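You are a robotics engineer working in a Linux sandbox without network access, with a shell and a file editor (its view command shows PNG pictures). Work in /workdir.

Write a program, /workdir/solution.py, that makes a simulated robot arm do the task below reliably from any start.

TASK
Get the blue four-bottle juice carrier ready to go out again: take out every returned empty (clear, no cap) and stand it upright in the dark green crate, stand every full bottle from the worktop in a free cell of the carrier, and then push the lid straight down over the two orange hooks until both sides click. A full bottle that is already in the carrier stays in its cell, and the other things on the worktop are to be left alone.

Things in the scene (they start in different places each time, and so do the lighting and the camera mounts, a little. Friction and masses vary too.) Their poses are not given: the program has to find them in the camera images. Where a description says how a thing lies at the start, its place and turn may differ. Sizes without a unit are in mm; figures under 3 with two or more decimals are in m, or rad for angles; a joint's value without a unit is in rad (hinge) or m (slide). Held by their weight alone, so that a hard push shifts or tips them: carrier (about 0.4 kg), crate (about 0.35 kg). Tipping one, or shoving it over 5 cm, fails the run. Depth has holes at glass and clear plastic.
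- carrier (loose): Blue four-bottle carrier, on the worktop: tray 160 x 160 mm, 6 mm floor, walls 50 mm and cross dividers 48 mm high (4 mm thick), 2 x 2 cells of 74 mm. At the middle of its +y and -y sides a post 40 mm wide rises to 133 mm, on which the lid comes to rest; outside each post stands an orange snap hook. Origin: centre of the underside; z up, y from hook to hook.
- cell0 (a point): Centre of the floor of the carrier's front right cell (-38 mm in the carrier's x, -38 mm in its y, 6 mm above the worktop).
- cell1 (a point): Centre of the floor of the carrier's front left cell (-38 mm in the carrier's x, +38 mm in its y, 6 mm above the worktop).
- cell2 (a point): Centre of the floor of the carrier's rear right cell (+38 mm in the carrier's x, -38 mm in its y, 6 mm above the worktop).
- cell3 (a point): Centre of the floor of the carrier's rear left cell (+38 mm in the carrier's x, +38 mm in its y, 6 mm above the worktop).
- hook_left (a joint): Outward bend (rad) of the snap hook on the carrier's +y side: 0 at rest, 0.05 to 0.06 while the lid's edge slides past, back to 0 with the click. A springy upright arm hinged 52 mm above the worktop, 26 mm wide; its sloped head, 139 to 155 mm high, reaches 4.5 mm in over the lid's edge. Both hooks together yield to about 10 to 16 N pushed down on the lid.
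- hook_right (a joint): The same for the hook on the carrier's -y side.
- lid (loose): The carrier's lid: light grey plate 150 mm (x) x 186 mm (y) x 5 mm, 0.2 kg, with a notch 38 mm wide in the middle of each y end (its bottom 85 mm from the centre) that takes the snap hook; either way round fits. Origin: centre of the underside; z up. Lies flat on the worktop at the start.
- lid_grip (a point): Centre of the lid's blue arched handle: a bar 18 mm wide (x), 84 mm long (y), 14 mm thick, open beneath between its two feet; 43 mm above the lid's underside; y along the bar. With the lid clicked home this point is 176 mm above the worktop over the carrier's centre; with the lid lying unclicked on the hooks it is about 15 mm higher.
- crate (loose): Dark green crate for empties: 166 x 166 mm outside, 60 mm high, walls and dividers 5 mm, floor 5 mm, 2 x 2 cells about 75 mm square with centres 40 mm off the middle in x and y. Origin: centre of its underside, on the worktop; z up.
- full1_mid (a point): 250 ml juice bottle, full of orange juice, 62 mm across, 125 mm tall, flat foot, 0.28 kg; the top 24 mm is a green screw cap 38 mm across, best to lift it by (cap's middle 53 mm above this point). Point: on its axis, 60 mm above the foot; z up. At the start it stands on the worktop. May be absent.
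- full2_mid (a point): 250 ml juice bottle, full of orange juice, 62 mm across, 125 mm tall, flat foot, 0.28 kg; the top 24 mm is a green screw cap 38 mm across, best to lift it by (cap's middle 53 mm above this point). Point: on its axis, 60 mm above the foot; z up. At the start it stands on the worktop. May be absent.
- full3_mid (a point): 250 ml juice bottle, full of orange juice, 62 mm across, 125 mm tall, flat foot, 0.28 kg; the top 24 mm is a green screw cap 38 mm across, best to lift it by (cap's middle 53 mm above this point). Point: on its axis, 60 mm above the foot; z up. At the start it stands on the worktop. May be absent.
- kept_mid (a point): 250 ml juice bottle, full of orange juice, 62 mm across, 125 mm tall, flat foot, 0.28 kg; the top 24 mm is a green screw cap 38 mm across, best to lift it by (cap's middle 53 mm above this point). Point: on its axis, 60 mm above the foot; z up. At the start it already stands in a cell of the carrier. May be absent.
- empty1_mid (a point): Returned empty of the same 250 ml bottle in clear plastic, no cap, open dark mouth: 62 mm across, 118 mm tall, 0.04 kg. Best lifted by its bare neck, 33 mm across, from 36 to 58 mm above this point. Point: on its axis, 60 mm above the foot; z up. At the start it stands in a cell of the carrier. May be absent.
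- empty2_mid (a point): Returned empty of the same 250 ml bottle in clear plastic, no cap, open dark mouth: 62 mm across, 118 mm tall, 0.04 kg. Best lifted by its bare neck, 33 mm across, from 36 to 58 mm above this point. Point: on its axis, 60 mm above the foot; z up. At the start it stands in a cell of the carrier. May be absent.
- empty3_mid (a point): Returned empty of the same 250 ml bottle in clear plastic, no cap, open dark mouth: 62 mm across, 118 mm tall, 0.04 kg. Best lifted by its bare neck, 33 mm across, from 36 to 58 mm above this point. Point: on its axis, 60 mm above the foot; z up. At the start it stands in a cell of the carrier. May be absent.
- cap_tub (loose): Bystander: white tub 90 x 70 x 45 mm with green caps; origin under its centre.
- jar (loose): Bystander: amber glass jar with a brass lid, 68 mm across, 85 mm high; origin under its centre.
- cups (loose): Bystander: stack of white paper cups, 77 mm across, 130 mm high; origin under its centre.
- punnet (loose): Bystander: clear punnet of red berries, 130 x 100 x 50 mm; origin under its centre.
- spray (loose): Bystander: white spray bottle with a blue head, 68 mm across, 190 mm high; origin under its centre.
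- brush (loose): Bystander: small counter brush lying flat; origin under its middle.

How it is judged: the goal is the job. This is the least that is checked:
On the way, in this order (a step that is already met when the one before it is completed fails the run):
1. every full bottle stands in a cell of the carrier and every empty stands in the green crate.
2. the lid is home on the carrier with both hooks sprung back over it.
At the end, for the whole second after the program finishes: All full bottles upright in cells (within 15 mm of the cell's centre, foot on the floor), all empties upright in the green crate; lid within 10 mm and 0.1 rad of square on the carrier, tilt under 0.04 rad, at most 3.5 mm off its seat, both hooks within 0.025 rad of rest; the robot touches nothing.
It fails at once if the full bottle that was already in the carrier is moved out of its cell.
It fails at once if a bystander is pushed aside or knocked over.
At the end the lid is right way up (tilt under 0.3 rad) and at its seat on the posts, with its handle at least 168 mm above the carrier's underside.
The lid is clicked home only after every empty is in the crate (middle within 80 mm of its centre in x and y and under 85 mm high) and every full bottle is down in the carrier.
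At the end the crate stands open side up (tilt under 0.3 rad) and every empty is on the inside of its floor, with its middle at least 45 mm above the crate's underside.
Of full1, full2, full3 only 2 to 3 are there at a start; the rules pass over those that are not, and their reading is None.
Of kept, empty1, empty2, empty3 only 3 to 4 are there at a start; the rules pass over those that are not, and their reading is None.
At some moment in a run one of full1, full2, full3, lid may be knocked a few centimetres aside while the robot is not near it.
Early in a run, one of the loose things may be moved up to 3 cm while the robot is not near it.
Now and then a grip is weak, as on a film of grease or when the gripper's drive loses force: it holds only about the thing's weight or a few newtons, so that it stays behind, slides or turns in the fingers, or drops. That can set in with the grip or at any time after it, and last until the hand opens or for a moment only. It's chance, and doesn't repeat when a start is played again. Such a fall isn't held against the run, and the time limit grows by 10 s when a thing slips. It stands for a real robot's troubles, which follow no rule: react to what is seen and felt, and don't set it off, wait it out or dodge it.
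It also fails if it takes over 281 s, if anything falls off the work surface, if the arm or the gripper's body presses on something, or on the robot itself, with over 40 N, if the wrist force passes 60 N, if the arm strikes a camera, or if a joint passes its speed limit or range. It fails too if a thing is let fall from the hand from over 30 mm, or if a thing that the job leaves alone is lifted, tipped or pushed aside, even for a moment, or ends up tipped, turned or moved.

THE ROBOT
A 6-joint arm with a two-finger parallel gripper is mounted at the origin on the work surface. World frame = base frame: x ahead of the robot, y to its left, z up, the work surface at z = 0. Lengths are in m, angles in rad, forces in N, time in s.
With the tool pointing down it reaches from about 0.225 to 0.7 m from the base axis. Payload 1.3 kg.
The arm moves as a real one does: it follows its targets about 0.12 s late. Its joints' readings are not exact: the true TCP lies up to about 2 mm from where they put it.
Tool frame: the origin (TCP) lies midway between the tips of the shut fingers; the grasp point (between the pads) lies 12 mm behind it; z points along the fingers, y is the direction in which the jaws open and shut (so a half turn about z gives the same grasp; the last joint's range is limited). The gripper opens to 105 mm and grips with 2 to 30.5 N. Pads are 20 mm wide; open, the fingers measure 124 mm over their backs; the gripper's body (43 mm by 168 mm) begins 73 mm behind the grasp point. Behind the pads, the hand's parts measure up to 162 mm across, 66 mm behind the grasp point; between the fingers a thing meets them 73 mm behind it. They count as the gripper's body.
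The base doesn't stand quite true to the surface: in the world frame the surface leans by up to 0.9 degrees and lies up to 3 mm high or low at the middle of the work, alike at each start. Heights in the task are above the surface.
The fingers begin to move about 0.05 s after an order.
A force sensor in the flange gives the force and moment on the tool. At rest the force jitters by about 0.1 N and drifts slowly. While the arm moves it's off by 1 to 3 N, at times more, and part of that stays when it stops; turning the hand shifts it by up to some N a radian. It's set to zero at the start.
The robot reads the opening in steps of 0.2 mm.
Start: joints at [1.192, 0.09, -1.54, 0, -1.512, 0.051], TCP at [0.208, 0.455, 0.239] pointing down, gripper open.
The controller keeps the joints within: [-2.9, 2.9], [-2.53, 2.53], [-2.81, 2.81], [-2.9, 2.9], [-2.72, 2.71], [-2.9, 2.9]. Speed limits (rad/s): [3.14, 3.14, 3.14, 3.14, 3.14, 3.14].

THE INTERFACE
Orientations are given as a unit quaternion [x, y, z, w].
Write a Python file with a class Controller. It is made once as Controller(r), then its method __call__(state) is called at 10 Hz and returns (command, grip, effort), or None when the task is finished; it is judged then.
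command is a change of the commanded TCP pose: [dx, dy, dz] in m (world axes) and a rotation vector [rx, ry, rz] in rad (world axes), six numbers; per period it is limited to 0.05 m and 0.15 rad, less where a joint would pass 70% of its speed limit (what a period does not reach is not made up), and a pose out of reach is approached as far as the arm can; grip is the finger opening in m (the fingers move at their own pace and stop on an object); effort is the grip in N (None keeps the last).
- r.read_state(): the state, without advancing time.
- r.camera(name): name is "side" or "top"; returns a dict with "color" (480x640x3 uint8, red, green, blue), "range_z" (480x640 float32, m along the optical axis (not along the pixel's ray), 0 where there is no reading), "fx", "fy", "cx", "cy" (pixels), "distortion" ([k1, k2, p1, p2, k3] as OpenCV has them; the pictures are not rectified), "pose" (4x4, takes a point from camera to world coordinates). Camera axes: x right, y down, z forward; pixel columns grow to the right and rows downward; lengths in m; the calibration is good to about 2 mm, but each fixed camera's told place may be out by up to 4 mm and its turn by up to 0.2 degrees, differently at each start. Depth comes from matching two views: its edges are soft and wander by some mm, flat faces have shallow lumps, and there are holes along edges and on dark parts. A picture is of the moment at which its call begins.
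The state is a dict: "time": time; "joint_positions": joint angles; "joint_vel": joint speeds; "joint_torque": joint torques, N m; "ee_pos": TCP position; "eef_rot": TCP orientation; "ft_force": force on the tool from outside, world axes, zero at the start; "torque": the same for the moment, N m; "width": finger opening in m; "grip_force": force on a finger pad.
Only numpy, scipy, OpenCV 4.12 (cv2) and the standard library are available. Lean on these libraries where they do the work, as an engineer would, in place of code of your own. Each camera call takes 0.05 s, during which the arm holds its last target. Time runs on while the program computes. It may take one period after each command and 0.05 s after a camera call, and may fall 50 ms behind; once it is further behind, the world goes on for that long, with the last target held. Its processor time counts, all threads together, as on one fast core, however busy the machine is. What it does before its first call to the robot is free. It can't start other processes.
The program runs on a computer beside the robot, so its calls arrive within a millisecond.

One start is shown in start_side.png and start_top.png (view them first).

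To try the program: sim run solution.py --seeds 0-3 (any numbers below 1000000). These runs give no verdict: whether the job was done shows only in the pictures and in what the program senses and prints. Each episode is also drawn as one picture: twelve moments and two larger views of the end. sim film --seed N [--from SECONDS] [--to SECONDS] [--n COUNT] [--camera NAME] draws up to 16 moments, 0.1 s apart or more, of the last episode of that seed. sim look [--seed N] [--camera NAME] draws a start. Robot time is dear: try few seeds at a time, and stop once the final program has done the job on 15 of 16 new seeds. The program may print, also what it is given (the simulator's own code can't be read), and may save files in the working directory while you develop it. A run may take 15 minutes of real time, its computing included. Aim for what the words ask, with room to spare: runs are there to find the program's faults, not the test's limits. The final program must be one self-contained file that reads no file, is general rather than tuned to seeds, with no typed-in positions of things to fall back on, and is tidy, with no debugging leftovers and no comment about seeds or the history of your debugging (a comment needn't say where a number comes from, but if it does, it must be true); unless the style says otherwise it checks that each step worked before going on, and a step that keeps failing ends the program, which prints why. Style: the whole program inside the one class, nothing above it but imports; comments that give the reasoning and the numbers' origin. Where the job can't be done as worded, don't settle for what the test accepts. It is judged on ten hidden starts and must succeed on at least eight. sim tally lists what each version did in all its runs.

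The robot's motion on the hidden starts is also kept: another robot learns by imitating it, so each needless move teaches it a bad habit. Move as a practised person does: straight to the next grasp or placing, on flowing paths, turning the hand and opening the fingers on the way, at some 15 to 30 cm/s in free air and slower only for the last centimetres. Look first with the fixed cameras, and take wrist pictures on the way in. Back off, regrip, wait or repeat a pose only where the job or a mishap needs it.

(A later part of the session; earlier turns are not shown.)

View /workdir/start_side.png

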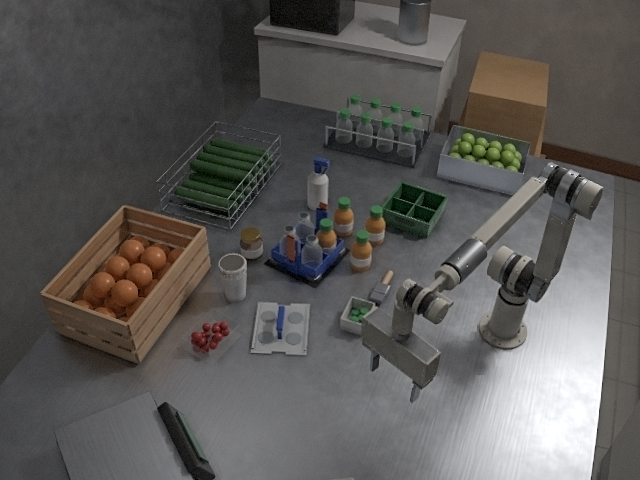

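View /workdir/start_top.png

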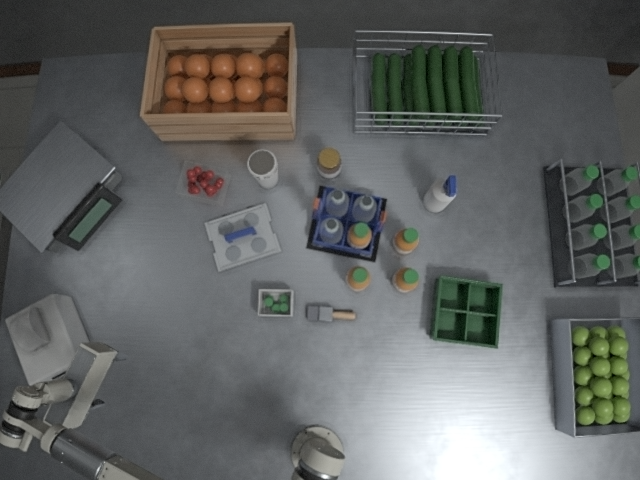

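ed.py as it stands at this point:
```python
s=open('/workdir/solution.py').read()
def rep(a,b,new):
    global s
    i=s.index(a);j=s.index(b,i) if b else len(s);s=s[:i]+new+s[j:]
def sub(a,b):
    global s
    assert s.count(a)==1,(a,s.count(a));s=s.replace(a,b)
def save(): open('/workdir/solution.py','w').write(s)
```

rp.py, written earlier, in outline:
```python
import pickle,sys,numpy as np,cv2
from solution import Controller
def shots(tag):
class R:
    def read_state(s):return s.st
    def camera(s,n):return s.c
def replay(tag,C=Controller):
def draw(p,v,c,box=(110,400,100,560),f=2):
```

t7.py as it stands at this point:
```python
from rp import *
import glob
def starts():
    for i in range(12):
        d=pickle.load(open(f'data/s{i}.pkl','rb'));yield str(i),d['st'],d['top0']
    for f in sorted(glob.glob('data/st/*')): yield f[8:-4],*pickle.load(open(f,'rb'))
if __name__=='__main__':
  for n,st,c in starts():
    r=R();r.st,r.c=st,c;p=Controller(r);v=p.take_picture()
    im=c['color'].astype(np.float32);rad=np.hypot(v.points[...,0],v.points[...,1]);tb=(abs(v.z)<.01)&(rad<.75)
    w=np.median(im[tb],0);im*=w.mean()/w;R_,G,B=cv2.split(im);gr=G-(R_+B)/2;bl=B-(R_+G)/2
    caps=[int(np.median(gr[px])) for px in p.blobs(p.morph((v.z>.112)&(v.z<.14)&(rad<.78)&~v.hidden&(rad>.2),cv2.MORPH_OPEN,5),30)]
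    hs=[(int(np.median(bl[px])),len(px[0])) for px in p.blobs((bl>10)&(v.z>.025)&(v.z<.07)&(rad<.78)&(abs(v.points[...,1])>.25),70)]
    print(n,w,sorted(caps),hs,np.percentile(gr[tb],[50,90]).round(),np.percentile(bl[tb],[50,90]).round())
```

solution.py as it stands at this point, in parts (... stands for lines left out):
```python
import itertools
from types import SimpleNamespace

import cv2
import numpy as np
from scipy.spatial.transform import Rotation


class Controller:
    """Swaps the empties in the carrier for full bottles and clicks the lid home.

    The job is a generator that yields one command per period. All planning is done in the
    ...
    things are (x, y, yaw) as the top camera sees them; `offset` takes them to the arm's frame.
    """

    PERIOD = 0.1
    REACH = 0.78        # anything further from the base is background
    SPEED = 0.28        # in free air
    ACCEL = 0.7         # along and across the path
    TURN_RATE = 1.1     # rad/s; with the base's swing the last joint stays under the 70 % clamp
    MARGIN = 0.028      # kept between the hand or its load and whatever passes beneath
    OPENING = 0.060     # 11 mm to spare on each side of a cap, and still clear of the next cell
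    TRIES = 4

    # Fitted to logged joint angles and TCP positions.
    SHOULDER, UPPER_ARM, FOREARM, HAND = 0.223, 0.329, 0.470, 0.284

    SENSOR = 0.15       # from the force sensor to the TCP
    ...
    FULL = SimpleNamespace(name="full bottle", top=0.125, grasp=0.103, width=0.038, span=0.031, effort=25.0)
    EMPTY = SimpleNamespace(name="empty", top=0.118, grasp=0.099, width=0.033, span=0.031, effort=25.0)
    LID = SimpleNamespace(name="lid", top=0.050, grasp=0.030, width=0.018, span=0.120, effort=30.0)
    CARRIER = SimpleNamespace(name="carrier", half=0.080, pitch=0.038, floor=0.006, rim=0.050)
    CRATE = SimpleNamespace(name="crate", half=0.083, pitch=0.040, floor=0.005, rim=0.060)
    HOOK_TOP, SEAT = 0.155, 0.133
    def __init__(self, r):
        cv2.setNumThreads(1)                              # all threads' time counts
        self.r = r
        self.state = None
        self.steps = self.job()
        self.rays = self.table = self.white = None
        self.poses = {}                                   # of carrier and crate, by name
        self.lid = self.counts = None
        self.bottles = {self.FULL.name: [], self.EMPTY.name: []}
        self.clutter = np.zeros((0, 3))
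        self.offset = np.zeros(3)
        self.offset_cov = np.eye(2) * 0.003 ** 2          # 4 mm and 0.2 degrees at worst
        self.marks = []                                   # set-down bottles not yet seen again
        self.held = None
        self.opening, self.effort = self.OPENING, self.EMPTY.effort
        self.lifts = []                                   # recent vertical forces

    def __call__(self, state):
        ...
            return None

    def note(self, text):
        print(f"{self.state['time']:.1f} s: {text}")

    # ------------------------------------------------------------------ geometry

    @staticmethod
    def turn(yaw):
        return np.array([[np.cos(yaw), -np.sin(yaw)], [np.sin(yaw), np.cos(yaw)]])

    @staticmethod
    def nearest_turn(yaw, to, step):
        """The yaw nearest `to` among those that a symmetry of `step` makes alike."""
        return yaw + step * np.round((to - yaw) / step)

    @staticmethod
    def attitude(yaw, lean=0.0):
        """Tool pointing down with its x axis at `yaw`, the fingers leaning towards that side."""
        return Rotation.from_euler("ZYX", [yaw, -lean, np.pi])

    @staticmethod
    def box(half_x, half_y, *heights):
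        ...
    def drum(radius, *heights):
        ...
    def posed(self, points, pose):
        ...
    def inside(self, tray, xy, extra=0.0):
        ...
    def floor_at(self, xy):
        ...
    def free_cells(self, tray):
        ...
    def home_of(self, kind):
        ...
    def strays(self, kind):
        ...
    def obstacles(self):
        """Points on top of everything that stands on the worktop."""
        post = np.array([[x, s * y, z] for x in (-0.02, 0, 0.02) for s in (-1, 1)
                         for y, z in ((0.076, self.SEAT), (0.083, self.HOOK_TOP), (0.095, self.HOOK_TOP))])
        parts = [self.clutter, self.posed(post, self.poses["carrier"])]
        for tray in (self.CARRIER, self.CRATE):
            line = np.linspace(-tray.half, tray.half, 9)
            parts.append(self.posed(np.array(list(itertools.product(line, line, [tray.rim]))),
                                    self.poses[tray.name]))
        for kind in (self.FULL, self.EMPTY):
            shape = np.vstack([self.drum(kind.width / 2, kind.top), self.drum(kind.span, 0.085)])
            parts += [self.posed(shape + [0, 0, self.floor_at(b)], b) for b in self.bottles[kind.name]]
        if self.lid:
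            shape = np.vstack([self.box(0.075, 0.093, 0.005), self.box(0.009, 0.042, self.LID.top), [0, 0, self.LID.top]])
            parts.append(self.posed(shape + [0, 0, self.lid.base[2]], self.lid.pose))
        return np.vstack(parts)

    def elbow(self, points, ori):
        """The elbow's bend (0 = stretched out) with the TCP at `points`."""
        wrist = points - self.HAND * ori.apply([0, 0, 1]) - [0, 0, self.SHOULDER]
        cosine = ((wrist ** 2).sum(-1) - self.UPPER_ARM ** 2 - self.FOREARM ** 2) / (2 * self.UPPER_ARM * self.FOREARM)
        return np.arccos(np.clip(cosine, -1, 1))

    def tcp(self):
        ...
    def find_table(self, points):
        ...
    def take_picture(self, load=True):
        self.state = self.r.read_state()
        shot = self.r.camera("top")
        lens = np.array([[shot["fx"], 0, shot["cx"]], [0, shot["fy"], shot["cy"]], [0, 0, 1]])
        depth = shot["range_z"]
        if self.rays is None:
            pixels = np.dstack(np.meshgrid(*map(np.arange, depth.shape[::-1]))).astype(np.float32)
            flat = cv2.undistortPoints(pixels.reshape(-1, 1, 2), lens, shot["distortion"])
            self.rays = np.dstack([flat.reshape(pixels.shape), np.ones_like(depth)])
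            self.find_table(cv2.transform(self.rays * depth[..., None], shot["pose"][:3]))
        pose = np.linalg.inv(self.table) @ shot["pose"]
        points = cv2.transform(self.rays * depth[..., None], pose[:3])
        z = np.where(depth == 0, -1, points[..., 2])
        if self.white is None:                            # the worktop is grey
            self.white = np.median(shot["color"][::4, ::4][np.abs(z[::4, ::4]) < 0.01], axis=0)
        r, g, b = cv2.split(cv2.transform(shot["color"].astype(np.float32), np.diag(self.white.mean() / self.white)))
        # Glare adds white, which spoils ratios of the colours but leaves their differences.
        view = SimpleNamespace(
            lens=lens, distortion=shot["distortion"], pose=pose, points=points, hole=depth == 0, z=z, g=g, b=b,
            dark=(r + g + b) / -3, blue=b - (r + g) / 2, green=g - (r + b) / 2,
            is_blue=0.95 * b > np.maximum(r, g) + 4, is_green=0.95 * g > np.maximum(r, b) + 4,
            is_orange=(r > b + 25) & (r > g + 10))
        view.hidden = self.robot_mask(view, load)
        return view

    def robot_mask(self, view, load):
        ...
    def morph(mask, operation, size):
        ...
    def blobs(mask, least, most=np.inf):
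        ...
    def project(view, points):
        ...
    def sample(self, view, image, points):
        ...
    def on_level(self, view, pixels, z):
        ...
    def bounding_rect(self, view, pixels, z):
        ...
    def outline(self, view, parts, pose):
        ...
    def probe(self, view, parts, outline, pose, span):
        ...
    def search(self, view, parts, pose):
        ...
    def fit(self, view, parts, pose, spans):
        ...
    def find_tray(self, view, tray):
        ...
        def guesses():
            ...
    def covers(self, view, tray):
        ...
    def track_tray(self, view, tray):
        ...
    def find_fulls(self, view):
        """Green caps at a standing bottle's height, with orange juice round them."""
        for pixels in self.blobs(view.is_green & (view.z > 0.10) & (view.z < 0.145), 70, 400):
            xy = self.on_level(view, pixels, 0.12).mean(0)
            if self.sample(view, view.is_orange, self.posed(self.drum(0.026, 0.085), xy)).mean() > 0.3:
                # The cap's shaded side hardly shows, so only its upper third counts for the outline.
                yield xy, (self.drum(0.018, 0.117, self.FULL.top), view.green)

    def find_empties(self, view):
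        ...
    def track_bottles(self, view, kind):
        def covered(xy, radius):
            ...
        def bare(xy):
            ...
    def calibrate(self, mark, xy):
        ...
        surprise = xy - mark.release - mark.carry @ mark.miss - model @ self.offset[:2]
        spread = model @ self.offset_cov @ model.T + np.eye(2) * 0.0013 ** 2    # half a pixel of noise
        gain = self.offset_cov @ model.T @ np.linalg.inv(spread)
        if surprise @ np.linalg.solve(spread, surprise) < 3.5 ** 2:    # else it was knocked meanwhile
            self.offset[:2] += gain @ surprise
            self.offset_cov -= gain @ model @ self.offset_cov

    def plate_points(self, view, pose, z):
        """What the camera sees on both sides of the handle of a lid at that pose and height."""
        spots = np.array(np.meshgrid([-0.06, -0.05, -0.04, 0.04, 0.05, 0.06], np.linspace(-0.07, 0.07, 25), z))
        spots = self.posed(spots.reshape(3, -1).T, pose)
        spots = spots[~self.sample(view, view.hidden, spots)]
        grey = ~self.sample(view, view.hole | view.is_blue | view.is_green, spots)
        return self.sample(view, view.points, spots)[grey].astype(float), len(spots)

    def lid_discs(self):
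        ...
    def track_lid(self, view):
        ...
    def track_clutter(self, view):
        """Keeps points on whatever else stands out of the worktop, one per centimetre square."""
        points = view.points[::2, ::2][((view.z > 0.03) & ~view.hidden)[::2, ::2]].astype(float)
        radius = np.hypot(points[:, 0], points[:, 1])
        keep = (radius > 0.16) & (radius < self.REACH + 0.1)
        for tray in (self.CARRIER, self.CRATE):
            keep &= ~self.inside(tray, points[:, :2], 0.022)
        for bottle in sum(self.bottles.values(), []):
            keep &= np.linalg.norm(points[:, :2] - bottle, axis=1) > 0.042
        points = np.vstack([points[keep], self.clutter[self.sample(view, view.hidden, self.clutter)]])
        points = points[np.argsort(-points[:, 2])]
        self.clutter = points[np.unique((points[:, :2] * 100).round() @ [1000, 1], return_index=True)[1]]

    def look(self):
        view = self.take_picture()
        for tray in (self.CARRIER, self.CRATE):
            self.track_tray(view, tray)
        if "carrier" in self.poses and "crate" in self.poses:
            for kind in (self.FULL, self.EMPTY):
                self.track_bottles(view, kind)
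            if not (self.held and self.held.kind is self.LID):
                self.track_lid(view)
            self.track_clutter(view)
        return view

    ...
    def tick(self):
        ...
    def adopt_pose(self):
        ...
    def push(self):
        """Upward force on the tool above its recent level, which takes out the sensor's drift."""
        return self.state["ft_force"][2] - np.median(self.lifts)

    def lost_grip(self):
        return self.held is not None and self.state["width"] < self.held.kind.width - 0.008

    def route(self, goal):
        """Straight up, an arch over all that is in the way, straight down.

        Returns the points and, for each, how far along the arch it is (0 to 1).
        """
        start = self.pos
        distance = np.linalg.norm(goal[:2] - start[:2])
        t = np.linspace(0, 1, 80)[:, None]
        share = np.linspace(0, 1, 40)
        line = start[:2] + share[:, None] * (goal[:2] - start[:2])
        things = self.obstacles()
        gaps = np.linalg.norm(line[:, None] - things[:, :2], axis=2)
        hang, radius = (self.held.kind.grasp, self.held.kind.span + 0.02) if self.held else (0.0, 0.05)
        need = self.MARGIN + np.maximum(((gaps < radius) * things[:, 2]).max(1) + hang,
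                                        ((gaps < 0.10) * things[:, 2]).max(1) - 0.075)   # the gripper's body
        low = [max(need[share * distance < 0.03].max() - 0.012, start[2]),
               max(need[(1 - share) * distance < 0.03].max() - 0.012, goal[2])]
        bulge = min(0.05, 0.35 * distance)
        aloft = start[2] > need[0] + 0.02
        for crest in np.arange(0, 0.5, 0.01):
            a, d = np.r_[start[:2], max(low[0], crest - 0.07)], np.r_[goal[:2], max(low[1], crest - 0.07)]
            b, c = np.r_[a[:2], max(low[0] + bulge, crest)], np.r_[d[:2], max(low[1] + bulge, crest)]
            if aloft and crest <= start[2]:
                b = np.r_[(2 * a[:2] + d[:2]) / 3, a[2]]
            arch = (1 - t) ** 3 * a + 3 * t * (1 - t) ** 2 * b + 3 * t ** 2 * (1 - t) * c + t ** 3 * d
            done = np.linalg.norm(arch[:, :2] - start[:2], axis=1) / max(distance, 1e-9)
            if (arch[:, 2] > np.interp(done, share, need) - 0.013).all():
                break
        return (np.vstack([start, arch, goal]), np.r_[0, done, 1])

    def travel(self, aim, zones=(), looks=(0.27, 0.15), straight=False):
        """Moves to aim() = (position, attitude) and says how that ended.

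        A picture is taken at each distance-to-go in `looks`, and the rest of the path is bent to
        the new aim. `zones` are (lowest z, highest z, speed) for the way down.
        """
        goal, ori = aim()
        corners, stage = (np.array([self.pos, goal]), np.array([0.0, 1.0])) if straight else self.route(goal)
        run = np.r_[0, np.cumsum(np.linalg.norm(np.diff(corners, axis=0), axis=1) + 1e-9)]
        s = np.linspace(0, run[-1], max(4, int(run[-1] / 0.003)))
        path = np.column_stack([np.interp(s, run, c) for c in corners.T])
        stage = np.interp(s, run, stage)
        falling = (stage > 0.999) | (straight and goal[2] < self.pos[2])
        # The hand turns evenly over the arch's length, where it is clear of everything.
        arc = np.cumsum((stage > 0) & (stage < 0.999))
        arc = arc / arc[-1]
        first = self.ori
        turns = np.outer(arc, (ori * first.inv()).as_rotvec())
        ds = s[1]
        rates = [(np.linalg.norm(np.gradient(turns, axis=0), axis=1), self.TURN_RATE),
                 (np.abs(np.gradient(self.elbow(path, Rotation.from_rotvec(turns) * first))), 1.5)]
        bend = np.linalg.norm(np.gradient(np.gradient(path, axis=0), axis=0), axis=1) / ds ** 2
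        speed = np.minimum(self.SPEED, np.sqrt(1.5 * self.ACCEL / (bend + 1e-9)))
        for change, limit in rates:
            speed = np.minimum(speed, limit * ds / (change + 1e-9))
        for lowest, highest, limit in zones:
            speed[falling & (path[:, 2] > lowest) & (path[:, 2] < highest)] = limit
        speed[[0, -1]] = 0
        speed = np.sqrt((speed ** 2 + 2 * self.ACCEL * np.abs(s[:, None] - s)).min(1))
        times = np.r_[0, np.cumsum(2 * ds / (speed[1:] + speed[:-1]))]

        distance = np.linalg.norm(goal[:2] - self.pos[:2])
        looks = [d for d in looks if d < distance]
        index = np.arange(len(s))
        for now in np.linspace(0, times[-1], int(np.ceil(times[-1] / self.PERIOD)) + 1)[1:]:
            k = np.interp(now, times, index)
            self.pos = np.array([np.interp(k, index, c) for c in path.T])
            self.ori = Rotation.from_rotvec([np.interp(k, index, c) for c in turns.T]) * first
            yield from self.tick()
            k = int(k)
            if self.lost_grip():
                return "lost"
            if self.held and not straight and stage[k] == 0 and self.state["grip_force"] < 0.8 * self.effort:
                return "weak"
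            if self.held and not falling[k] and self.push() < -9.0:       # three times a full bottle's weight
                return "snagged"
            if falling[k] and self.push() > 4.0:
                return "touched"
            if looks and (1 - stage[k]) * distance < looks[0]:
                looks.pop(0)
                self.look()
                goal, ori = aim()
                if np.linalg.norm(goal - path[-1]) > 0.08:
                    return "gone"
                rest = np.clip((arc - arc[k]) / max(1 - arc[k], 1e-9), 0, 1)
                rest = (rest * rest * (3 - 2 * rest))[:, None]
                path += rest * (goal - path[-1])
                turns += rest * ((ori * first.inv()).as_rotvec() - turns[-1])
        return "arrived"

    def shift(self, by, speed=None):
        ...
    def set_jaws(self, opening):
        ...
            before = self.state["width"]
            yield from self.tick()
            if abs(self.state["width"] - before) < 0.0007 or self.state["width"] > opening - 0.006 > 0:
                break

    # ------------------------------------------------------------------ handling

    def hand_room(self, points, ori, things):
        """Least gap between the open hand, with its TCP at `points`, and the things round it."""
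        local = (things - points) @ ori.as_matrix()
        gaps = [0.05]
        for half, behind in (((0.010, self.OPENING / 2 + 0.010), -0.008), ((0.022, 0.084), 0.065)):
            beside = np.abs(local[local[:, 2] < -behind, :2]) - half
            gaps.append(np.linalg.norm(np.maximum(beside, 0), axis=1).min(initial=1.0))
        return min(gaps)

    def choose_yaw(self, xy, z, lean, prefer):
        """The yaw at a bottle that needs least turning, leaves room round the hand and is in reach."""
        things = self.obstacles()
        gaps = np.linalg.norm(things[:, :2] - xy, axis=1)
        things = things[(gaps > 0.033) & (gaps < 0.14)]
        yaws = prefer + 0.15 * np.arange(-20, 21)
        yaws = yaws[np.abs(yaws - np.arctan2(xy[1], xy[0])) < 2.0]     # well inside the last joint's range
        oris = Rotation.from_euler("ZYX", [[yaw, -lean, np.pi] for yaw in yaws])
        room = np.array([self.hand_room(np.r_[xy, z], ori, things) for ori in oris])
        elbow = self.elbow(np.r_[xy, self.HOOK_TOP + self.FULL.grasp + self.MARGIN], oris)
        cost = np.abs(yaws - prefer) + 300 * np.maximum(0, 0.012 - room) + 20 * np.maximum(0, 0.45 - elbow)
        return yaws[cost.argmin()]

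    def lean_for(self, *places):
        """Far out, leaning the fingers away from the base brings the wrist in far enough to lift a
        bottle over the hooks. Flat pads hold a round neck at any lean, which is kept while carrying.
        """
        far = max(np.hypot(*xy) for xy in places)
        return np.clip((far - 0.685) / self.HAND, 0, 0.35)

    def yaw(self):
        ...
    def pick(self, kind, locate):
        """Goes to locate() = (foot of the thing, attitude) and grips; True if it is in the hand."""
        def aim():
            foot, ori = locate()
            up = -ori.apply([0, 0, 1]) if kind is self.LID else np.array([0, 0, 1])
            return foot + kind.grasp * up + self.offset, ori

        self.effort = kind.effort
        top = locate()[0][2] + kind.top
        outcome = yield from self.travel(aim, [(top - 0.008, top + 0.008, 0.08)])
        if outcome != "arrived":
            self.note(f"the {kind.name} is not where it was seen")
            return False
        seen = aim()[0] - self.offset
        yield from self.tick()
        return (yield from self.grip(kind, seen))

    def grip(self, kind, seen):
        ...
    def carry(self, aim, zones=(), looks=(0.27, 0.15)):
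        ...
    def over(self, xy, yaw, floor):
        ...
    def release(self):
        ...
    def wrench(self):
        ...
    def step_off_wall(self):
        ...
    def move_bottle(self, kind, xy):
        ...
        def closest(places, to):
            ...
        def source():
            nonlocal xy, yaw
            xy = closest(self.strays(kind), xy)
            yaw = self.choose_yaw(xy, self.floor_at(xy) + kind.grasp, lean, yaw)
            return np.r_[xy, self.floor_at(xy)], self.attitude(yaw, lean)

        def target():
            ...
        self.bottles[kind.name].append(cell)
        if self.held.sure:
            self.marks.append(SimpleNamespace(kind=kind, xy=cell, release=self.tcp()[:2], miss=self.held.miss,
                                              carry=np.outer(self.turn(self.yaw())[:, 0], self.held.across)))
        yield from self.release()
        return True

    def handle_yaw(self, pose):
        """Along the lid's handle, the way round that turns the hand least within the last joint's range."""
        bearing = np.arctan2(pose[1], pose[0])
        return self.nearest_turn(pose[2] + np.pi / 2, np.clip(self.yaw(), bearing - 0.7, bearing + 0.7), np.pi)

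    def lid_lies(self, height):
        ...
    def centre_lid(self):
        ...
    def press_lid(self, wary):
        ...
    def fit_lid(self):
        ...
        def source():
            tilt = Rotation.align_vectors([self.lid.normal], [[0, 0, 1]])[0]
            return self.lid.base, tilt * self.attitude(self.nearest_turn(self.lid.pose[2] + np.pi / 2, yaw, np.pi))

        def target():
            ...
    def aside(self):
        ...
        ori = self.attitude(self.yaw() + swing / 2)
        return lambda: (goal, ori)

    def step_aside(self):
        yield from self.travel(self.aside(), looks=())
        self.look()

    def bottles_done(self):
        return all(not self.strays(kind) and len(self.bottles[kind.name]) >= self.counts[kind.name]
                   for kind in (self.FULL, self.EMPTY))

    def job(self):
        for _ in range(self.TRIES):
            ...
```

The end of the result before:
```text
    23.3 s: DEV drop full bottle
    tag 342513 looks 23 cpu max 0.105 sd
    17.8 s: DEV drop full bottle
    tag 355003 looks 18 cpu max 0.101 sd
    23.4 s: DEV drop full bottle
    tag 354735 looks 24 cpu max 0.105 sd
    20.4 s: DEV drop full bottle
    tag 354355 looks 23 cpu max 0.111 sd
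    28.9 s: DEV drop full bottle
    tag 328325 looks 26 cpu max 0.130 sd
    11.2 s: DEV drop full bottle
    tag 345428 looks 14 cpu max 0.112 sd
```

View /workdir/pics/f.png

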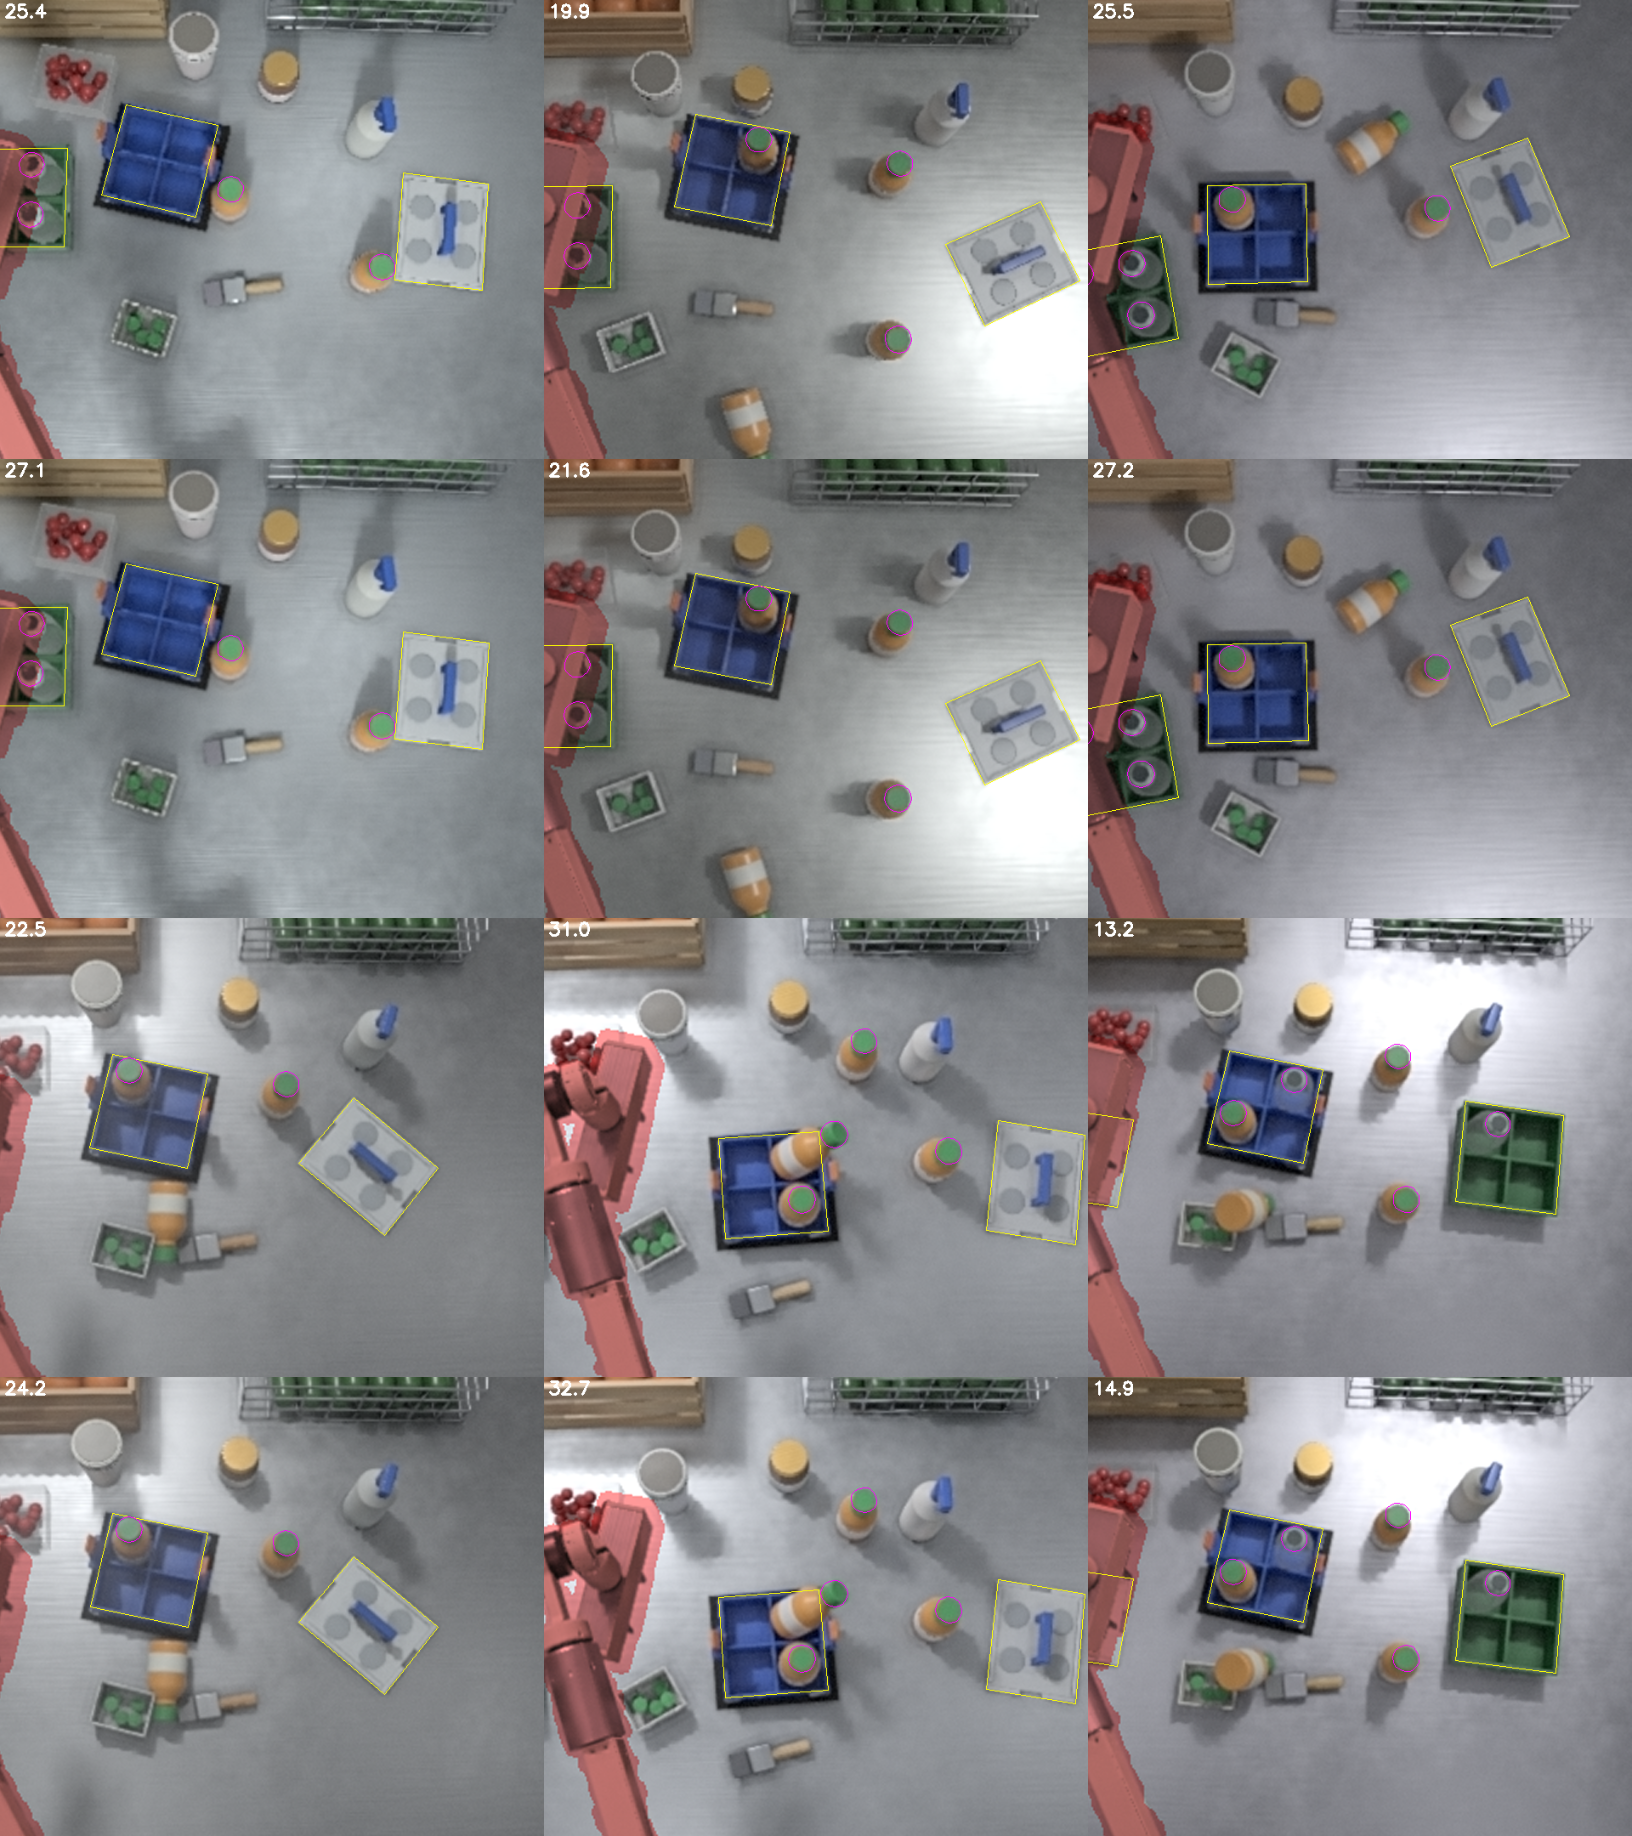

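```bash
cd /workdir; cp solution.py v_before_fallen.py; python3 - <<'E'
from ed import *
rep('    def elbow(self','    def tcp(','''    def joints(self, points, oris):
        """Approximate base, elbow and three wrist angles for TCP poses; the elbow is 0 when stretched."""
        x, y, z = np.atleast_2d(points - self.HAND * oris.apply([0, 0, 1]) - [0, 0, self.SHOULDER]).T
        cosine = (x * x + y * y + z * z - self.UPPER_ARM ** 2 - self.FOREARM ** 2) / (2 * self.UPPER_ARM * self.FOREARM)
        base, elbow = np.arctan2(y, x), np.arccos(np.clip(cosine, -1, 1))
        pitch = np.arctan2(np.hypot(x, y), z) + np.arctan2(self.UPPER_ARM * np.sin(elbow),
                                                           self.FOREARM + self.UPPER_ARM * np.cos(elbow))
        wrist = Rotation.from_euler("ZY", np.c_[base, pitch]).inv() * oris * Rotation.from_euler("Z", np.pi)
        return np.c_[base, elbow, wrist.as_euler("ZYZ")]

    def strain(self, points, oris):
        """How far (rad) each pose takes the joints towards a limit or a stretched elbow or wrist."""
        q = self.joints(points, oris)
        return (np.maximum(0, [-2.0, 0.45, -1.5, 0.45, -2.2] - q) + np.maximum(0, q - [2.0, 2.6, 1.5, 2.5, 2.2])).sum(1)

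''')
sub("""(np.abs(np.gradient(self.elbow(path, Rotation.from_rotvec(turns) * first))), 1.5)]""","""(np.abs(np.gradient(self.joints(path, Rotation.from_rotvec(turns) * first), axis=0)).max(1), self.JOINT_RATE)]""")
sub("    TURN_RATE = 1.1     # rad/s; with the base's swing the last joint stays under the 70 % clamp\n","    TURN_RATE = 1.1     # rad/s, of the hand\n    JOINT_RATE = 1.6    # rad/s, well under the 2.2 at which commands are cut short\n")
rep('''        yaws = prefer + 0.15''','    def lean_for','''        yaws = prefer + 0.15 * np.arange(-20, 21)
        oris = self.attitude(yaws, lean)
        room = np.array([self.hand_room(np.r_[xy, z], ori, things) for ori in oris])
        strain = self.strain(np.r_[xy, self.HOOK_TOP + self.FULL.grasp + self.MARGIN], oris)
        return yaws[np.argmin(np.abs(yaws - prefer) + 300 * np.maximum(0, 0.012 - room) + 20 * strain)]

''')
sub('''return Rotation.from_euler("ZYX", [yaw, -lean, np.pi])''','''return Rotation.from_euler("ZYX", np.stack(np.broadcast_arrays(yaw, -lean, np.pi), -1))''')
rep('    def hand_room','    def choose_yaw','''    def hand_room(self, point, ori, things):
        """Least gap between the open hand, with its TCP at `point`, and the things round it."""
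        local = (things - point) @ ori.as_matrix()
        # Half sizes of fingers, body and wrist, and how far behind the TCP each counts from.
        parts = (((0.010, self.OPENING / 2 + 0.010), -0.008), ((0.022, 0.084), 0.065), ((0.10, 0.10), 0.22))
        beside = np.vstack([np.abs(local[local[:, 2] < -behind, :2]) - half for half, behind in parts])
        return np.linalg.norm(np.maximum(beside, 0), axis=1).min(initial=1.0)

''')
sub("    def route(self, goal):","    def route(self, goal, ori):")
sub("else self.route(goal)","else self.route(goal, ori)")
sub("""        need = self.MARGIN + np""","""        askew = min(o.apply([0, 0, -1])[2] for o in (self.ori, ori)) < 0.92
        if askew:                                         # hand and load sweep wide as they turn
            hang, radius = hang + 0.02, 0.14
        need = self.MARGIN + np""")
sub("""        low = [max(need""","""        need = np.maximum(need, 0.19 * askew)
        low = [max(need""")
sub("((gaps < radius) * things[:, 2]).max(1) + hang,","((gaps < radius) * things[:, 2]).max(1) + hang,")
rep('        """Goes to locate()','''        outcome = yield from self.travel(aim, [(top''','''        """Goes to locate() = (TCP position as seen, attitude) and grips; True if the thing is in the hand."""
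        def aim():
            point, ori = locate()
            return point + self.offset, ori

        self.effort = kind.effort
        top = locate()[0][2] - kind.grasp + kind.top
''')
sub("seen = aim()[0] - self.offset","seen = locate()[0]")
sub("return np.r_[xy, self.floor_at(xy)], self.attitude(yaw, lean)","return np.r_[xy, self.floor_at(xy) + kind.grasp], self.attitude(yaw, lean)")
sub("""            return self.lid.base, tilt * self.attitude(self.nearest_turn(self.lid.pose[2] + np.pi / 2, yaw, np.pi))""",
"""            along = self.nearest_turn(self.lid.pose[2] + np.pi / 2, yaw, np.pi)
            return self.lid.base + self.LID.grasp * self.lid.normal, tilt * self.attitude(along)""")
sub("""            shape = np.vstack([self.box(0.075, 0.093, 0.005), self.box(0.009, 0.042, self.LID.top), [0, 0, self.LID.top]])""",
"""            shape = np.vstack([self.slab(0.075, 0.093, 0.005), self.slab(0.009, 0.042, self.LID.top)])""")
sub("""            line = np.linspace(-tray.half, tray.half, 9)
            parts.append(self.posed(np.array(list(itertools.product(line, line, [tray.rim]))),
                                    self.poses[tray.name]))""","""            parts.append(self.posed(self.slab(tray.half, tray.half, tray.rim), self.poses[tray.name]))""")
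sub("""    @staticmethod
    def drum(""","""    @staticmethod
    def slab(half_x, half_y, z):
        return np.mgrid[-half_x:half_x:9j, -half_y:half_y:9j, z:z:1j].reshape(3, -1).T

    @staticmethod
    def drum(""")
sub("((view.z > 0.03) & ~view.hidden)","((view.z > 0.016) & ~view.hidden)")
sub("""            if self.sample(view, view.is_orange, self.posed(self.drum(0.026, 0.085), xy)).mean() > 0.3:""",
"""            upright = abs(np.percentile(view.z[pixels], 70) - self.floor_at(xy) - self.FULL.top) < 0.009
            if upright and self.sample(view, view.is_orange, self.posed(self.drum(0.026, 0.085), xy)).mean() > 0.3:""")
sub("    def plate_points(",'''    def find_fallen(self, view, kind):
        """A bottle that doesn't stand: (the middle of its cap or neck, its axis from the foot), or None."""
        taken = view.hidden.astype(np.uint8)
        for xy in sum(self.bottles.values(), []):
            outline = self.project(view, self.posed(self.drum(0.033, 0, 0.09, 0.13), xy))
            cv2.fillConvexPoly(taken, cv2.convexHull(outline.astype(np.int32)), 1)

        def middle(pixels, radius):
            """The visible half of a round body is on average pi/4 of its radius before the axis."""
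            ray = self.rays[pixels].mean(0) @ view.pose[:3, :3].T
            surface = view.pose[:3, 3] + ray * np.median(view.depth[pixels][~view.hole[pixels]])
            return surface + np.pi / 4 * radius * ray / np.linalg.norm(ray)

        if kind is self.EMPTY:
            # The hole in the depth tells no height, so this serves for one that lies on the worktop.
            for pixels in self.blobs(self.morph(view.hole & (taken == 0), cv2.MORPH_OPEN, 9), 600, 1200):
                shape = self.on_level(view, pixels, kind.span)
                centre = shape.mean(0)
                _, spread, axes = np.linalg.svd(shape - centre, full_matrices=False)
                if np.hypot(*centre) < self.REACH and 1.5 < spread[0] / spread[1] < 2.3 and not self.floor_at(centre):
                    axis = axes[0] * np.sign(np.mean(((shape - centre) @ axes[0]) ** 3))    # the thin end trails
                    return np.r_[centre + 0.057 * axis, kind.span], np.r_[axis, 0]
            return None
        # Closing the juice's patch bridges the label; the berries are redder.
        juice = self.morph(view.is_orange & (view.g > view.b + 12) & (view.z > 0.02) & (taken == 0), cv2.MORPH_CLOSE, 19)
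        caps = view.is_green & (view.z > 0.02) & (taken == 0) & ~self.inside(self.CRATE, view.points[..., :2], 0.01)
        for body in self.blobs(self.morph(juice, cv2.MORPH_OPEN, 13), 400, 1500):
            centre = middle(body, kind.span)
            for cap in self.blobs(caps, 60, 350):
                point = middle(cap, kind.width / 2)
                axis = point - centre
                if max(centre[2], point[2]) < kind.span + 0.012:
                    point[2], axis[2] = kind.span, 0.0
                if 0.05 < np.linalg.norm(axis) < 0.085 and np.hypot(*point[:2]) < self.REACH:
                    axis /= np.linalg.norm(axis)
                    if axis[2] < 0.95 or point[2] > 0.14:                 # else it does stand
                        return point, axis
        return None

    def plate_points(''')
sub("hole=depth == 0, z=z, g=g, b=b,","depth=depth, hole=depth == 0, z=z,\n            g=g, b=b,")
sub("    def handle_yaw(",'''    def plan_righting(self, kind, point, axis):
        """Hand poses for gripping a fallen bottle's neck and for standing it on a bare spot.

        The hand keeps an angle to the bottle's axis, and so leans at both ends of the move.
        Angles, spots and turns are tried in order of ease until the hand has room and the joints
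        are comfortable all the way.
        """
        things = self.obstacles()
        along = np.clip((things - point) @ axis, -0.12, 0.02)
        things = things[np.linalg.norm(things - point - along[:, None] * axis, axis=1) > 0.042]   # not the bottle itself
        things = np.vstack([things * [1, 1, share] for share in (1, 0.75, 0.5, 0.25)])             # nor under their tops
        spots = np.mgrid[0.15:0.61:0.03, -0.5:0.51:0.03].reshape(2, -1).T
        spots = spots[(np.abs(np.hypot(*spots.T) - 0.47) < 0.13) & (cKDTree(things[:, :2]).query(spots)[0] > 0.075)]
        spots = spots[np.argsort(np.linalg.norm(spots - point[:2], axis=1))][:24:3]
        heading, rise = np.arctan2(axis[1], axis[0]), np.arcsin(axis[2])

        def tcp_for(pads, ori):
            return pads + ori.apply([0, 0, 0.012])

        def comfortable(a, a_ori, b, b_ori):
            share = np.array([0, 0, 0.25, 0.5, 0.75, 1, 1])[:, None]
            path = a + share * (b - a)
            path[1:-1, 2] = 0.29
            return not self.strain(path, Rotation.from_rotvec(share * (b_ori * a_ori.inv()).as_rotvec()) * a_ori).any()

        for gap, angle, side in itertools.product((0.008, 0.001), (0.75, 0.55, 0.95, 0.35, 1.15, 1.35), (1, -1)):
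            lean, yaw = np.pi / 2 - rise - angle, heading + np.pi * (side < 0)
            ori = self.attitude(yaw, -side * lean)
            grasp = tcp_for(point, ori)
            if lean > 1.25 or self.hand_room(grasp, ori, things) < gap or not comfortable(self.pos, self.ori, grasp, ori):
                continue
            for turn, spot in itertools.product(sorted(np.arange(-5, 6) * 0.4, key=abs), spots):
                last = self.attitude(yaw + turn, side * angle)
                stand = tcp_for(np.r_[spot, kind.grasp + 0.012], last)
                if self.hand_room(stand, last, things) > 0.015 and comfortable(grasp, ori, stand, last):
                    return (grasp, ori), (stand, last)
        return None

    def stand_up(self, kind, point, axis):
        """Stands a fallen bottle on the worktop; True if the camera then finds it standing."""
        plan = self.plan_righting(kind, point, axis) if axis[2] > -0.4 else None
        if plan is None:
            self.note(f"the hand can't get at the fallen {kind.name}")
            return False
        self.note(f"standing up a fallen {kind.name}")
        grasp, (stand, last) = plan
        if not (yield from self.pick(kind, lambda: grasp)):
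            return False
        # Where the pads are along the neck is only known to some millimetres: it goes down until it touches.
        outcome = yield from self.carry(lambda: (stand - [0, 0, 0.012], last), [(0, stand[2] + 0.02, 0.03)], looks=())
        if outcome == "lost":
            return False
        self.pos[2] = max(self.pos[2], self.tcp()[2])
        yield from self.release()
        self.bottles[kind.name].append(stand[:2])
        yield from self.step_aside()
        return not self.missing()

    def handle_yaw(''')
sub("from scipy.spatial.transform","from scipy.spatial import cKDTree\nfrom scipy.spatial.transform")
rep("    def bottles_done","    def job",'''    def missing(self):
        return [kind for kind in (self.FULL, self.EMPTY) if len(self.bottles[kind.name]) < self.counts[kind.name]]

    def bottles_done(self):
        return not (self.missing() or self.strays(self.FULL) or self.strays(self.EMPTY))

''')
sub("""            if todo:
""","""            fallen = [(kind, *found) for kind in self.missing() if (found := self.find_fallen(self.view, kind))]
            if fallen:
                step, worked = "standing up a fallen bottle", (yield from self.stand_up(*fallen[0]))
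            elif todo:
""")
sub("        view = self.take_picture()\n        for tray","        view = self.view = self.take_picture()\n        for tray")
sub("self.lid = self.counts = None","self.lid = self.counts = self.view = None")
save()
E
cat > t12.py <<'E'
from rp import *
import time
for tag in sys.argv[1:]:
  for p,st,c in replay(tag):
    if st['time']==0 or 1: v=p.look()
  p.adopt_pose()
  print(tag,p.joints(p.pos,p.ori),st['joint_positions'],{k:len(b) for k,b in p.bottles.items()})
  for k in(p.FULL,p.EMPTY):
    f=p.find_fallen(v,k)
    if f:
        t=time.process_time();pl=p.plan_righting(k,*f);print('  ',k.name,f,pl and [(a,o.as_euler('ZYX')[:2]) for a,o in pl],round(time.process_time()-t,2))
E
python3 t12.py 342513 355003 354735 354355 328325 345428 333129 346389 324097; cat > t13.py <<'E'
from t7 import *
for n,st,c in starts():
    r=R();r.st,r.c=st,c;p=Controller(r);v=p.look()
    kept=sum(p.inside(p.CARRIER,b) for b in p.bottles['full bottle']);ne=len(p.bottles['empty'])
    print('%d%d%d'%(kept,ne,len(p.strays(p.FULL))),*[f for k in(p.FULL,p.EMPTY) if (f:=p.find_fallen(v,k))],'' if p.lid else 'NOLID',end=' ')
E
python3 t13.py
```

```text
342513 [[ 0.477  1.322  0.     1.575 -0.873]] [ 0.515  0.225 -1.353  0.008 -1.554 -0.836] {'full bottle': 2, 'empty': 3}
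355003 [[ 0.384  1.322  0.     1.575 -0.966]] [ 0.422  0.229 -1.326  0.008 -1.578 -0.929] {'full bottle': 3, 'empty': 2}
   full bottle (array([ 0.188, -0.043,  0.031]), array([-0.944, -0.33 ,  0.   ])) None 0.03
354735 [[ 0.375  1.322  0.     1.575 -0.976]] [ 0.415  0.235 -1.319  0.006 -1.584 -0.935] {'full bottle': 2, 'empty': 3}
   full bottle (array([ 0.728, -0.213,  0.031]), array([ 0.627, -0.779,  0.   ])) None 0.02
354355 [[ 0.461  1.322  0.     1.575 -0.889]] [ 0.498  0.224 -1.338  0.009 -1.57  -0.852] {'full bottle': 2, 'empty': 2}
   full bottle (array([0.395, 0.042, 0.031]), array([-0.997,  0.077,  0.   ])) [(array([0.4  , 0.042, 0.02 ]), array([-0.077, -0.421])), (array([ 0.323, -0.102,  0.11 ]), array([-0.877,  1.15 ]))] 0.04
328325 [[ 0.283  1.382 -0.     1.567 -1.068]] [ 0.32   0.178 -1.395  0.01  -1.562 -1.031] {'full bottle': 4, 'empty': 3}
345428 [[ 0.421  1.322  0.     1.575 -0.93 ]] [ 0.461  0.228 -1.329  0.007 -1.576 -0.89 ] {'full bottle': 3, 'empty': 2}
333129 [[ 0.683  1.316  0.001  1.585 -0.972]] [ 0.727  0.215 -1.329  0.004 -1.583 -0.929] {'full bottle': 3, 'empty': 2}
   empty (array([ 0.578, -0.101,  0.031]), array([ 0.988, -0.153,  0.   ])) None 0.02
346389 [[ 0.699  1.393  0.002  1.575 -0.657]] [ 0.743  0.156 -1.412  0.005 -1.564 -0.613] {'full bottle': 4, 'empty': 1}
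   empty (array([ 0.661, -0.309,  0.031]), array([ 0.544, -0.839,  0.   ])) None 0.02
324097 [[-0.212  1.045 -0.     1.657 -1.565]] [-0.18   0.439 -1.053  0.01  -1.653 -1.531] {'full bottle': 3, 'empty': 0}
122  133  033  123  122  122  123  033  122  133  132  123  123  133  133  133  122  132  123  123  132  133  123  133  122  123  133  132  132  033  123  123  132  032  032  133  123  132  122  133  133  033  122  132  033  123  133  132  122  132  123  133  122  132  123  122  133  123  132  132  032  133
```

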